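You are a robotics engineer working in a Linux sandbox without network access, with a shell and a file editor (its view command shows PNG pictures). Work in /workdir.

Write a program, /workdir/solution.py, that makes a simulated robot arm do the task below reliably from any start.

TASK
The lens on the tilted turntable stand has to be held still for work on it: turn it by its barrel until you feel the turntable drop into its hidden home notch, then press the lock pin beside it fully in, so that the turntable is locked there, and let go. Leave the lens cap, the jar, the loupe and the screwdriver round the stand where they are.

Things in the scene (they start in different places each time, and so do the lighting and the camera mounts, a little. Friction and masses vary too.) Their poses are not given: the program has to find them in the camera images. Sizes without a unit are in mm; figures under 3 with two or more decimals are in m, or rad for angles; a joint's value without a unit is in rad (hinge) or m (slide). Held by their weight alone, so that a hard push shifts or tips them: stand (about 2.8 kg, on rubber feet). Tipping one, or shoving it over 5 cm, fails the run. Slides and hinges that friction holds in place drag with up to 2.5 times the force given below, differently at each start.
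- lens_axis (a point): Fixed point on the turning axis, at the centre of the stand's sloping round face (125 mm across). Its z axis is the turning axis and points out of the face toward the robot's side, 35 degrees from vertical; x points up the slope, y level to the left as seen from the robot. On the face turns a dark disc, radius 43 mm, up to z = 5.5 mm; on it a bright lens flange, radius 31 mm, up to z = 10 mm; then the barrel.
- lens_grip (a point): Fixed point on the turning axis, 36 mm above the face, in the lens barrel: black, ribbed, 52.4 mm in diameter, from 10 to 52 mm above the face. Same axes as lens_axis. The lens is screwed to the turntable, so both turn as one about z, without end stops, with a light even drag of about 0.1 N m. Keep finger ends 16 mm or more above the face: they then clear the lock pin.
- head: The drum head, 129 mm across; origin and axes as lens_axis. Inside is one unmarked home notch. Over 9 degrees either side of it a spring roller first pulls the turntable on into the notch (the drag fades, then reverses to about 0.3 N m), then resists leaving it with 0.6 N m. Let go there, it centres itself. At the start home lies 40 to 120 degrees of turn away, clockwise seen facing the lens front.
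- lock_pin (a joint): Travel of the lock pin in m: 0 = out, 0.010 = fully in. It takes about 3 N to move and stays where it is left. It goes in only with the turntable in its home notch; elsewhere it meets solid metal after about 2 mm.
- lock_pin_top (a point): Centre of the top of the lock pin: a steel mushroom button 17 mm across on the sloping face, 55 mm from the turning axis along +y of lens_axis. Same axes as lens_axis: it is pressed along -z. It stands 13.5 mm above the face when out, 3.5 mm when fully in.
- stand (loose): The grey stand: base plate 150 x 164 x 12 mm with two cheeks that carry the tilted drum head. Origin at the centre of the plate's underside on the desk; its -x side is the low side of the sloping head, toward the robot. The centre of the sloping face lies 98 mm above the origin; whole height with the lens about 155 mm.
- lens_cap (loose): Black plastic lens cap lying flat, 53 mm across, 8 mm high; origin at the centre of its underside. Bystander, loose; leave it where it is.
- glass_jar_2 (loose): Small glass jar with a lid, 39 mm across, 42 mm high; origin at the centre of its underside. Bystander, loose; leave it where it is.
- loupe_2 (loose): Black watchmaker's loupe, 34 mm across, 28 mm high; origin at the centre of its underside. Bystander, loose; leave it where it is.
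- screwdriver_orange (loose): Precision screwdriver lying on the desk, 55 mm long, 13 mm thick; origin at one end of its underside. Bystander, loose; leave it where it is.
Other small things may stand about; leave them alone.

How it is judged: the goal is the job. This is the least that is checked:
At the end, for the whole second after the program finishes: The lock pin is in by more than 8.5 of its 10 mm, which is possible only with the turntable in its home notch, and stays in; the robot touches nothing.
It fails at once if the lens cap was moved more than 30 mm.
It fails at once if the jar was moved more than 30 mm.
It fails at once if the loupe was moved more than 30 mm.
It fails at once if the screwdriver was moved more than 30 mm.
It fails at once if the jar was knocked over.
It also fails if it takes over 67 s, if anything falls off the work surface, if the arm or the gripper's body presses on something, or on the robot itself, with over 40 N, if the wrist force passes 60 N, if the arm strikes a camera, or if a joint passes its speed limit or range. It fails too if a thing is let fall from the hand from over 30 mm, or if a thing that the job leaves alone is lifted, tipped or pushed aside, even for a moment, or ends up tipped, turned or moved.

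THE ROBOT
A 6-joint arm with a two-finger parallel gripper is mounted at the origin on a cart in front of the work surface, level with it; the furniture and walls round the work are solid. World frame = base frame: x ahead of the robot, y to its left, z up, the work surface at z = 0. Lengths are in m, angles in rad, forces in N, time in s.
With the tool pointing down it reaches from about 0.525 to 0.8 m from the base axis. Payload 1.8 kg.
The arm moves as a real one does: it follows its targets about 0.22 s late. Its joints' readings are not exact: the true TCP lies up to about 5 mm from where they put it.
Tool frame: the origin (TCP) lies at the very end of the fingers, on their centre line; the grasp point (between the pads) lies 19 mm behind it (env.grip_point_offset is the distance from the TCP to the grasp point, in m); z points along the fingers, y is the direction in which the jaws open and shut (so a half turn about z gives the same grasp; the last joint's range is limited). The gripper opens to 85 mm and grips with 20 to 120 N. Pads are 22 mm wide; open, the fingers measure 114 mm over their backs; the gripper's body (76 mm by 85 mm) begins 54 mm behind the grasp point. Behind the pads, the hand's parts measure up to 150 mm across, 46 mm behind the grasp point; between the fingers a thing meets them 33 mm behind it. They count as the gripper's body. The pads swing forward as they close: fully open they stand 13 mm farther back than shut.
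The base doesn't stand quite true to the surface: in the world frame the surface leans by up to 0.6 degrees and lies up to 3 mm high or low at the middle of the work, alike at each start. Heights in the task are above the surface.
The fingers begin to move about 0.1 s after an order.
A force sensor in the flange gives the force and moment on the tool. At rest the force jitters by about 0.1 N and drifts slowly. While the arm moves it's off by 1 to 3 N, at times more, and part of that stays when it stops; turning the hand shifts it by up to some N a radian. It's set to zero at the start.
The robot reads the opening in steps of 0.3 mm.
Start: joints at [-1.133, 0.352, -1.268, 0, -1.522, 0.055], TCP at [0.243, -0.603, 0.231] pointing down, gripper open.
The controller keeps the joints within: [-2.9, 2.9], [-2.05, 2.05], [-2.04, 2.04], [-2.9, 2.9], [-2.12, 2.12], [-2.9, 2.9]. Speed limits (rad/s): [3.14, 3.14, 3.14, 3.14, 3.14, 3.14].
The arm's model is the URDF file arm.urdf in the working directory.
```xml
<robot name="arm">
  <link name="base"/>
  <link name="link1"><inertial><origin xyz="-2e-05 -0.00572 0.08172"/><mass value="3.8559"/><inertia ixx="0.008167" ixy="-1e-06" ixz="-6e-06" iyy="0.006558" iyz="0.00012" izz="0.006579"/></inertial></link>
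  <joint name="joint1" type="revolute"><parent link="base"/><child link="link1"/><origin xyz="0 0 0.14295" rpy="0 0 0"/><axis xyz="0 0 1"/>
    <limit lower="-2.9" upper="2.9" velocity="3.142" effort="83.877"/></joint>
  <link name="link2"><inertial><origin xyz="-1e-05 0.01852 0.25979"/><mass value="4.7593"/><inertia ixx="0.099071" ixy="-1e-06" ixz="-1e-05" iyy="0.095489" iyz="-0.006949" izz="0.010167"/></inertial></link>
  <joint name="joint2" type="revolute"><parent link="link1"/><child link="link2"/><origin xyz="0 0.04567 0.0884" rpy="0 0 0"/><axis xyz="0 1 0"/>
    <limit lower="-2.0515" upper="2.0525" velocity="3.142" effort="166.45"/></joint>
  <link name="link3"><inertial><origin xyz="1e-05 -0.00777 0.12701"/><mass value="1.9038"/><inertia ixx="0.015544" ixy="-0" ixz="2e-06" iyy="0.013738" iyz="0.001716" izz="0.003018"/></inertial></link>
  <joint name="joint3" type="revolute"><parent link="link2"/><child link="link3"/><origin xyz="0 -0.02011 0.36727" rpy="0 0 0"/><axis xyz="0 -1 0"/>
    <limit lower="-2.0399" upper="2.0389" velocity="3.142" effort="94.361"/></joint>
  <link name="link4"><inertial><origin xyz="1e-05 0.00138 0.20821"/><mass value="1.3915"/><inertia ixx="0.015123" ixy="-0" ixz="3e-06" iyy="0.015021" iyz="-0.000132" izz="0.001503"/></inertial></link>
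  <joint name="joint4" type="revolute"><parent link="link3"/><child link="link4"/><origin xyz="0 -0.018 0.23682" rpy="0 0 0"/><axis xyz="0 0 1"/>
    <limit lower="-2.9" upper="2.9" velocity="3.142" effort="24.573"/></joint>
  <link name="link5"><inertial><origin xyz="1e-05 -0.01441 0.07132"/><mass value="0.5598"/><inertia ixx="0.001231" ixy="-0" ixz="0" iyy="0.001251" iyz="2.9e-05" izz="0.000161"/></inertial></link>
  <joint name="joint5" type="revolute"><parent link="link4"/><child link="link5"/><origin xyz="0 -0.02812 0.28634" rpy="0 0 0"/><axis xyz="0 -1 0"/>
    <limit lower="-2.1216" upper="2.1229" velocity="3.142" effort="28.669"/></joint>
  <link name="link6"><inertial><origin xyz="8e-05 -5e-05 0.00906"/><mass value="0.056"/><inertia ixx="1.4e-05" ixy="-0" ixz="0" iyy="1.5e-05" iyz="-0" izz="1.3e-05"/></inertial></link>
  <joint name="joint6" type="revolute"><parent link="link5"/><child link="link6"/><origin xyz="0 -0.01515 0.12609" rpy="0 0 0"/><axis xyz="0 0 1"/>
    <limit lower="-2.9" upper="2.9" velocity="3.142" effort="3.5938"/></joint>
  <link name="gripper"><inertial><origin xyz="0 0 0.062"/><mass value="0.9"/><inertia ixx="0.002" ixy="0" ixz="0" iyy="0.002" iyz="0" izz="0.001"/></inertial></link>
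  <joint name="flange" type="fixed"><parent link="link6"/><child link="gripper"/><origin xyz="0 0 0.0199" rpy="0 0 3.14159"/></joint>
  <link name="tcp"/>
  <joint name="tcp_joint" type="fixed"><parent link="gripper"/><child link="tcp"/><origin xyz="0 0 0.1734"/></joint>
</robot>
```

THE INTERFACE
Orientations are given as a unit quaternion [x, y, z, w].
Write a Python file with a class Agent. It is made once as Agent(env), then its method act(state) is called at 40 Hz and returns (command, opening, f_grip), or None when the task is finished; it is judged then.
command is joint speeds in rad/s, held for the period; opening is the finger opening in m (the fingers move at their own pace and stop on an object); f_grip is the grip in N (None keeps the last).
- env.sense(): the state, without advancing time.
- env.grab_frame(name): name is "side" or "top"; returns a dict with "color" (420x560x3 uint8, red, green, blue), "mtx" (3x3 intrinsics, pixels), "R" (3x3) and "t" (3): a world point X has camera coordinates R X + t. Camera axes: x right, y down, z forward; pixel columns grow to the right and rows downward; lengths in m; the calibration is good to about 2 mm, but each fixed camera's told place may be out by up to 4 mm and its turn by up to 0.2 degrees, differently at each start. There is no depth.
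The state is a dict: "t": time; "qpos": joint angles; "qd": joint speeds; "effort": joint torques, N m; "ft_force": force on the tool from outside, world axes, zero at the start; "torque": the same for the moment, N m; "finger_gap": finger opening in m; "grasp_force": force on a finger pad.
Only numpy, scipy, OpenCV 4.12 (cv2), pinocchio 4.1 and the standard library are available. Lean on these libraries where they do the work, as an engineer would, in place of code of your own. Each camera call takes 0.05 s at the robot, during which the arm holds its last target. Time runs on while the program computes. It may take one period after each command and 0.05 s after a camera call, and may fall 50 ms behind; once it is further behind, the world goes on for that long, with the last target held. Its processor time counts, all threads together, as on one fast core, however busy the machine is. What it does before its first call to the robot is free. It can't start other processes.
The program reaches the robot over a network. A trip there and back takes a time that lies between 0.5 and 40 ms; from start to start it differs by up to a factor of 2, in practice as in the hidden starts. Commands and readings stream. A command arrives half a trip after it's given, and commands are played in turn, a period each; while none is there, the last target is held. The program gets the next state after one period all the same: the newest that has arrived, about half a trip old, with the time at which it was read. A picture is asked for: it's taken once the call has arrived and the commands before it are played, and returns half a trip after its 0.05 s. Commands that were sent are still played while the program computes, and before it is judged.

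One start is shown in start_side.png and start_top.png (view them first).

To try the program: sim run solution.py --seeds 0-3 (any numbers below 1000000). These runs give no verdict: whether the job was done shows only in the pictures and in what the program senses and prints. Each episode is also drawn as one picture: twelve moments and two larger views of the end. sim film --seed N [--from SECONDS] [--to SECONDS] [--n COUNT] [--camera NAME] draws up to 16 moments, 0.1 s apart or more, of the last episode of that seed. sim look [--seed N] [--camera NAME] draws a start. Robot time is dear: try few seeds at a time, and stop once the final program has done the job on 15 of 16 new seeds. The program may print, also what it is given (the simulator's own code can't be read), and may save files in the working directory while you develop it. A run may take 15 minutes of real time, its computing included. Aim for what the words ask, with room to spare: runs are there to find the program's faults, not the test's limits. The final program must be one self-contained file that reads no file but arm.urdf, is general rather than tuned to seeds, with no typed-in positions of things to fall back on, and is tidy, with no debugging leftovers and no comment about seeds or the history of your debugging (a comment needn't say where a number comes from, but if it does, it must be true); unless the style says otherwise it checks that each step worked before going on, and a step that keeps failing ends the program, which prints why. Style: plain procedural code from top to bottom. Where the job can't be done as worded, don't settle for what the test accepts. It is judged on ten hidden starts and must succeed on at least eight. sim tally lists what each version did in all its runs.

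View /workdir/start_side.png

View /workdir/start_top.png

```bash
cd /workdir; ls -la; sim --help; cat arm.urdf | head -5; nproc; python3 -V
```

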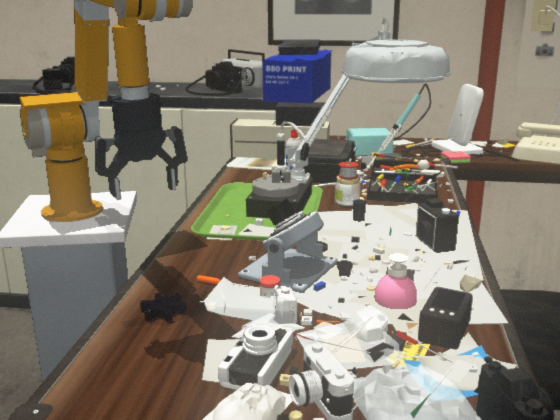

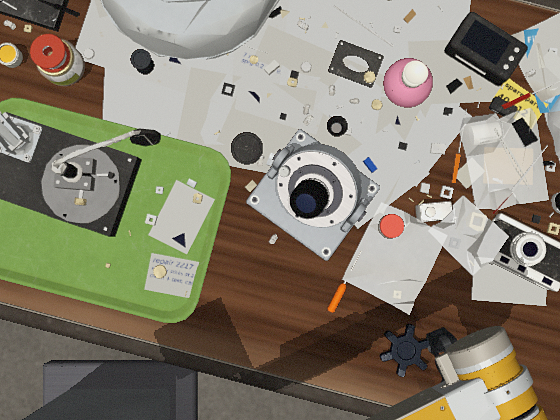

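```text
total 824
drwxr-xr-x  3 agent agent   4096 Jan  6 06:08 .
drwxr-xr-x 23 root  root    4096 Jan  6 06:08 ..
-rw-r--r--  1 agent agent   3053 Jan  1  1970 arm.urdf
drwxr-xr-x  2 agent agent   4096 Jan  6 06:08 pics
-rw-r--r--  1 agent agent 381387 Jan  1  1970 start_side.png
-rw-r--r--  1 agent agent 439949 Jan  1  1970 start_top.png
usage: sim [-h] {run,look,film,tally} ...

positional arguments:
  {run,look,film,tally}

options:
  -h, --help            show this help message and exit
<robot name="arm">
  <link name="base"/>
  <link name="link1"><inertial><origin xyz="-2e-05 -0.00572 0.08172"/><mass value="3.8559"/><inertia ixx="0.008167" ixy="-1e-06" ixz="-6e-06" iyy="0.006558" iyz="0.00012" izz="0.006579"/></inertial></link>
  <joint name="joint1" type="revolute"><parent link="base"/><child link="link1"/><origin xyz="0 0 0.14295" rpy="0 0 0"/><axis xyz="0 0 1"/>
    <limit lower="-2.9" upper="2.9" velocity="3.142" effort="83.877"/></joint>
4
Python 3.13.15
```

```bash
cd /workdir; for c in run look film tally; do sim $c --help; done; ls pics; python3 -c "
import cv2
for n,(x,y) in dict(top=(312,195),side=(288,250)).items():
    im=cv2.imread(f'start_{n}.png'); cv2.imwrite(f'/tmp/z_{n}.png',cv2.resize(im[y-85:y+85,x-85:x+85],None,fx=6,fy=6,interpolation=cv2.INTER_CUBIC))
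"; python3 -c "import matplotlib"; python3 -c "import mujoco"
```

View /tmp/z_top.png

View /tmp/z_side.png

```text
usage: sim run [-h] [--seeds SEEDS] [--film] program

positional arguments:
  program

options:
  -h, --help     show this help message and exit
  --seeds SEEDS
  --film
usage: sim look [-h] [--seed SEED] [--camera CAMERA]

options:
  -h, --help       show this help message and exit
  --seed SEED
  --camera CAMERA
usage: sim film [-h] [--seed SEED] [--from START] [--to STOP] [--n N]
                [--camera CAMERA]

options:
  -h, --help       show this help message and exit
  --seed SEED
  --from START
  --to STOP
  --n N
  --camera CAMERA
usage: sim tally [-h] [program]

positional arguments:
  program

options:
  -h, --help  show this help message and exit
Traceback (most recent call last):
  File "<string>", line 1, in <module>
    import matplotlib
ModuleNotFoundError: No module named 'matplotlib'
```

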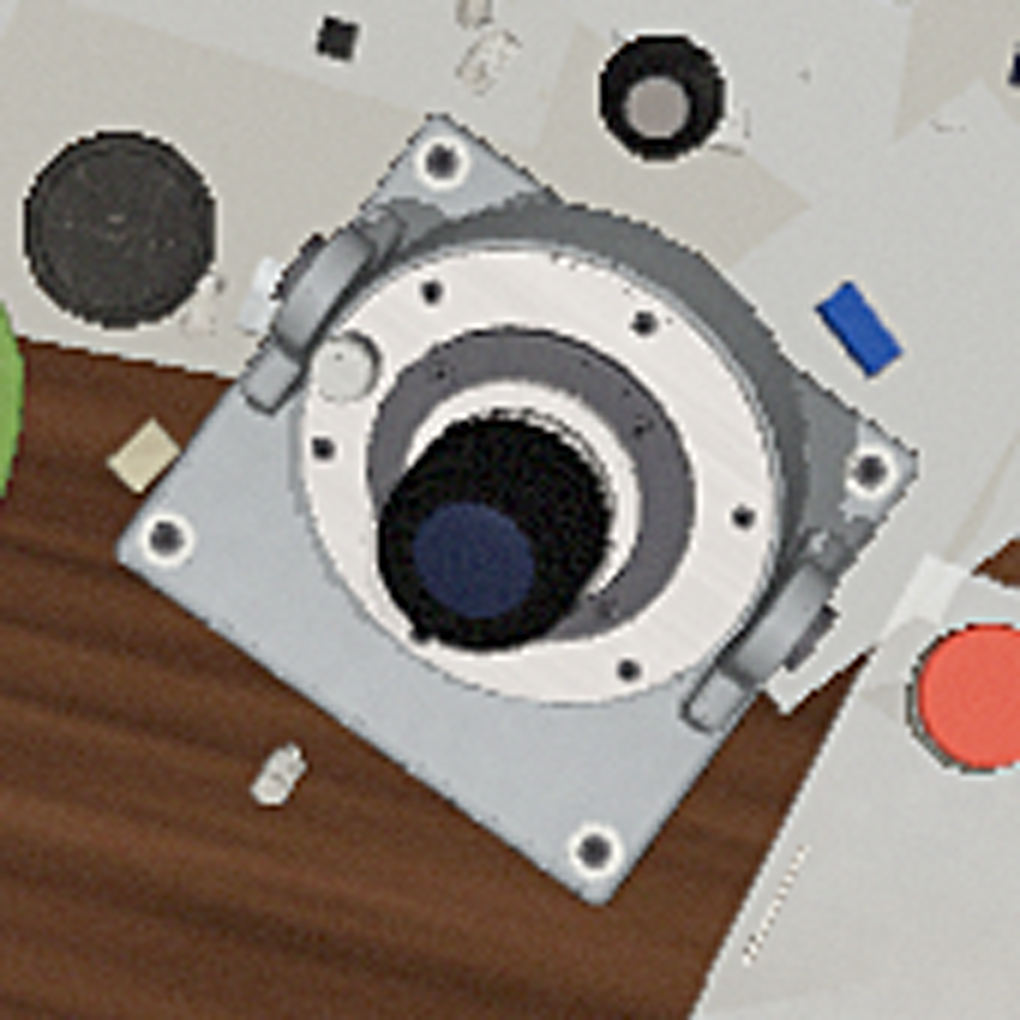

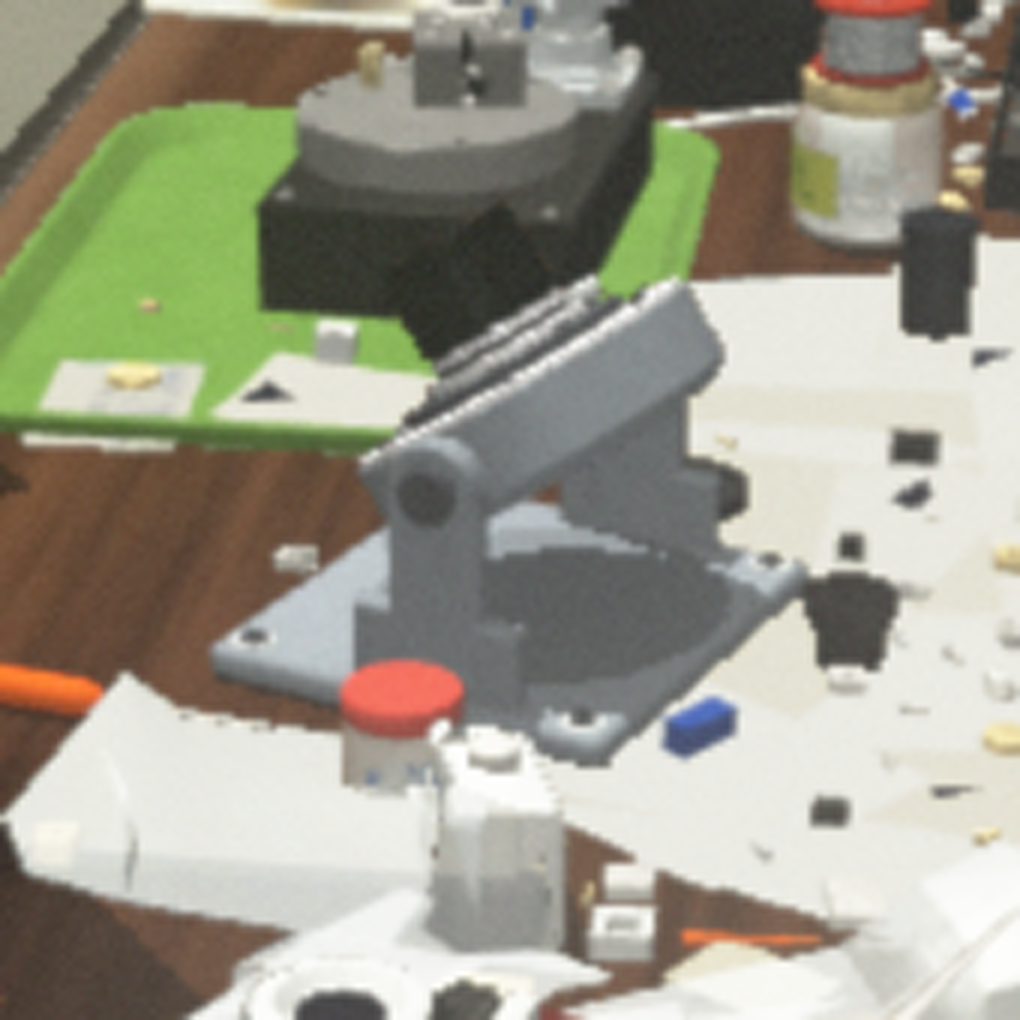

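```bash
cd /workdir; mkdir -p data; cat > grab.py <<'E'
import pickle, glob, numpy as np
class Agent:
    def __init__(s, env):
        s.env=env
    def act(s, st):
        f={n:s.env.grab_frame(n) for n in ("top","side")}
        k=len(glob.glob('/workdir/data/f*.pkl'))
        pickle.dump(f,open(f'/workdir/data/f{k}.pkl','wb'))
        np.set_printoptions(precision=4,suppress=True)
        print(k,s.env.grip_point_offset, st)
        for n in f: print(n,f[n]['mtx'].ravel(), -f[n]['R'].T@f[n]['t'], f[n]['R'].ravel())
        return None
E
time sim run grab.py --seeds 0-7; ls data pics; sim tally
```

```text
seed 0: ran (1.4 s)
  peaks (forces smoothed over 0.04 s; joint_speed as a share of its limit): {'wrist_N': 0.23, 'joint_speed': 0.01}
  printed:
    0 0.0187 {'t': 0.0, 'qpos': array([-1.131 ,  0.3557, -1.268 ,  0.0237, -1.5199,  0.0543]), 'qd': array([ 0.0095, -0.0005, -0.0006, -0.0312, -0.0003,  0.    ]), 'effort': array([ -0.506 , -25.8419,  20.1794,  -0.5901,  -0.0257,   0.013 ]), 'ft_force': array([0., 0., 0.]), 'torque': array([-0.0001, -0.0011,  0.0007]), 'grasp_force': 0.0, 'finger_gap': 0.08543999999999999}
    top [868.9301   0.     278.371    0.     868.9301 204.3679   0.       0.
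       1.    ] [ 0.4453 -0.3654  1.4127] [ 0.0041 -1.     -0.0015 -0.9987 -0.004  -0.0516  0.0516  0.0017 -0.9987]
    side [633.242    0.     281.3261   0.     633.242  216.6167   0.       0.
       1.    ] [ 0.3471 -1.604   0.564 ] [ 0.9912 -0.1303 -0.0214 -0.0657 -0.3466 -0.9357  0.1145  0.9289 -0.3521]
seed 1: ran (1.4 s)
  peaks (forces smoothed over 0.04 s; joint_speed as a share of its limit): {'wrist_N': 0.23, 'joint_speed': 0.01}
  printed:
    1 0.0187 {'t': 0.0, 'qpos': array([-1.131 ,  0.3557, -1.268 ,  0.0237, -1.5199,  0.0543]), 'qd': array([ 0.0091, -0.0003, -0.0005, -0.031 ,  0.0009,  0.0005]), 'effort': array([ -0.499 , -25.8845,  20.1955,  -0.5852,   0.0102,   0.0303]), 'ft_force': array([0., 0., 0.]), 'torque': array([0.0126, 0.0084, 0.0047]), 'grasp_force': 0.0, 'finger_gap': 0.08543999999999999}
    top [868.9301   0.     278.371    0.     868.9301 204.3679   0.       0.
       1.    ] [ 0.4476 -0.3768  1.4097] [-0.0194 -0.9998  0.0042 -0.9995  0.0193 -0.027   0.0269 -0.0047 -0.9996]
    side [633.242    0.     281.3261   0.     633.242  216.6167   0.       0.
       1.    ] [ 0.3646 -1.5989  0.5869] [ 0.9934 -0.1138 -0.0109 -0.0536 -0.3791 -0.9238  0.101   0.9183 -0.3827]
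seed 2: ran (1.4 s)
  peaks (forces smoothed over 0.04 s; joint_speed as a share of its limit): {'wrist_N': 0.23, 'joint_speed': 0.01}
  printed:
    2 0.0187 {'t': 0.0, 'qpos': array([-1.131 ,  0.3557, -1.268 ,  0.0237, -1.5199,  0.0543]), 'qd': array([ 0.009 , -0.0006,  0.0003, -0.0307,  0.0006, -0.0004]), 'effort': array([ -0.5059, -25.9132,  20.1781,  -0.5907,  -0.0227,  -0.0234]), 'ft_force': array([0., 0., 0.]), 'torque': array([-0.0002,  0.0018,  0.0014]), 'grasp_force': 0.0, 'finger_gap': 0.08543999999999999}
    top [868.9301   0.     278.371    0.     868.9301 204.3679   0.       0.
       1.    ] [ 0.4321 -0.3835  1.4364] [-0.0291 -0.9996 -0.0069 -0.9984  0.0294 -0.0482  0.0484  0.0055 -0.9988]
    side [633.242    0.     281.3261   0.     633.242  216.6167   0.       0.
       1.    ] [ 0.3691 -1.6051  0.5816] [ 0.9925 -0.1209 -0.018  -0.0591 -0.3457 -0.9365  0.107   0.9305 -0.3503]
seed 3: ran (1.41 s)
  peaks (forces smoothed over 0.04 s; joint_speed as a share of its limit): {'wrist_N': 0.23, 'joint_speed': 0.01}
  printed:
    3 0.0187 {'t': 0.0, 'qpos': array([-1.131 ,  0.3557, -1.268 ,  0.0237, -1.5199,  0.0543]), 'qd': array([ 0.0089, -0.0001,  0.    , -0.0306,  0.0001, -0.0003]), 'effort': array([ -0.5331, -25.9613,  20.1708,  -0.5543,  -0.0074,  -0.0047]), 'ft_force': array([0., 0., 0.]), 'torque': array([-0.0099,  0.0015,  0.0075]), 'grasp_force': 0.0, 'finger_gap': 0.08543999999999999}
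    top [868.9301   0.     278.371    0.     868.9301 204.3679   0.       0.
       1.    ] [ 0.4476 -0.384   1.4317] [-0.0126 -0.9999 -0.0072 -0.9993  0.0128 -0.0347  0.0348  0.0067 -0.9994]
    side [633.242    0.     281.3261   0.     633.242  216.6167   0.       0.
       1.    ] [ 0.3467 -1.6085  0.578 ] [ 0.9924 -0.1204  0.0253 -0.0208 -0.3668 -0.9301  0.1212  0.9225 -0.3665]
seed 4: ran (1.4 s)
  peaks (forces smoothed over 0.04 s; joint_speed as a share of its limit): {'wrist_N': 0.23, 'joint_speed': 0.01}
  printed:
    6 0.0187 {'t': 0.0, 'qpos': array([-1.131 ,  0.3557, -1.268 ,  0.0237, -1.5199,  0.0543]), 'qd': array([ 0.0091, -0.0002, -0.0002, -0.0312, -0.    ,  0.0002]), 'effort': array([ -0.5116, -25.9384,  20.1707,  -0.5778,  -0.0518,  -0.0178]), 'ft_force': array([0., 0., 0.]), 'torque': array([ 0.0018, -0.0033,  0.0153]), 'grasp_force': 0.0, 'finger_gap': 0.08543999999999999}
    top [868.9301   0.     278.371    0.     868.9301 204.3679   0.       0.
       1.    ] [ 0.4493 -0.3783  1.4072] [-0.0316 -0.9995  0.0039 -0.9981  0.0314 -0.0539  0.0537 -0.0056 -0.9985]
    side [633.242    0.     281.3261   0.     633.242  216.6167   0.       0.
       1.    ] [ 0.3537 -1.5969  0.5875] [ 0.9923 -0.1221  0.0205 -0.0255 -0.3635 -0.9313  0.1212  0.9236 -0.3638]
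seed 5: ran (1.41 s)
  peaks (forces smoothed over 0.04 s; joint_speed as a share of its limit): {'wrist_N': 0.23, 'joint_speed': 0.01}
  printed:
    5 0.0187 {'t': 0.0, 'qpos': array([-1.131 ,  0.3557, -1.268 ,  0.0237, -1.5199,  0.0543]), 'qd': array([ 0.0094,  0.0003, -0.0003, -0.0315,  0.0004,  0.    ]), 'effort': array([ -0.5084, -25.998 ,  20.1381,  -0.5629,  -0.0605,   0.0151]), 'ft_force': array([0., 0., 0.]), 'torque': array([-0.0148, -0.0052, -0.0013]), 'grasp_force': 0.0, 'finger_gap': 0.08543999999999999}
    top [868.9301   0.     278.371    0.     868.9301 204.3679   0.       0.
       1.    ] [ 0.4232 -0.3778  1.4366] [-0.0185 -0.9998 -0.0005 -0.9981  0.0185 -0.0594  0.0594 -0.0006 -0.9982]
    side [633.242    0.     281.3261   0.     633.242  216.6167   0.       0.
       1.    ] [ 0.3766 -1.6088  0.5717] [ 0.9946 -0.1019 -0.0203 -0.0549 -0.35   -0.9352  0.0882  0.9312 -0.3537]
seed 6: ran (1.41 s)
  peaks (forces smoothed over 0.04 s; joint_speed as a share of its limit): {'wrist_N': 0.23, 'joint_speed': 0.01}
  printed:
    4 0.0187 {'t': 0.0, 'qpos': array([-1.131 ,  0.3557, -1.268 ,  0.0237, -1.5199,  0.0543]), 'qd': array([ 0.0089,  0.0002, -0.    , -0.0313,  0.    ,  0.0002]), 'effort': array([ -0.5217, -25.9418,  20.176 ,  -0.5474,   0.0084,   0.0145]), 'ft_force': array([0., 0., 0.]), 'torque': array([ 0.0018, -0.0099,  0.0068]), 'grasp_force': 0.0, 'finger_gap': 0.08543999999999999}
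    top [868.9301   0.     278.371    0.     868.9301 204.3679   0.       0.
       1.    ] [ 0.4318 -0.3971  1.436 ] [ 0.0231 -0.9997 -0.0076 -0.9987 -0.0227 -0.0463  0.0461  0.0087 -0.9989]
    side [633.242    0.     281.3261   0.     633.242  216.6167   0.       0.
       1.    ] [ 0.3507 -1.611   0.5866] [ 0.9928 -0.1195  0.0037 -0.0402 -0.3627 -0.931   0.1126  0.9242 -0.3649]
seed 7: ran (1.41 s)
  peaks (forces smoothed over 0.04 s; joint_speed as a share of its limit): {'wrist_N': 0.23, 'joint_speed': 0.01}
  printed:
    7 0.0187 {'t': 0.0, 'qpos': array([-1.131 ,  0.3557, -1.268 ,  0.0237, -1.5199,  0.0543]), 'qd': array([ 0.009 , -0.0003, -0.    , -0.0309,  0.0007, -0.0003]), 'effort': array([ -0.5124, -25.9052,  20.1496,  -0.5164,  -0.0477,  -0.0452]), 'ft_force': array([0., 0., 0.]), 'torque': array([ 0.0116, -0.0041, -0.0108]), 'grasp_force': 0.0, 'finger_gap': 0.08543999999999999}
    top [868.9301   0.     278.371    0.     868.9301 204.3679   0.       0.
       1.    ] [ 0.4494 -0.3668  1.406 ] [-0.0167 -0.9996  0.0237 -0.9994  0.0159 -0.0316  0.0312 -0.0242 -0.9992]
    side [633.242    0.     281.3261   0.     633.242  216.6167   0.       0.
       1.    ] [ 0.3493 -1.6241  0.5569] [ 0.9937 -0.1108  0.0192 -0.0198 -0.3407 -0.94    0.1107  0.9336 -0.3407]
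8 run
data:
f0.pkl
f1.pkl
f2.pkl
f3.pkl
f4.pkl
f5.pkl
f6.pkl
f7.pkl

pics:
version 1, grab.py: 8 runs, on seeds 0-7; peak wrist force 0 N, highest fall 0 mm, largest shift of a thing to be left alone 0 mm
The program as it stands hasn't run.

real	0m12.481s
user	0m0.010s
sys	0m0.020s
```

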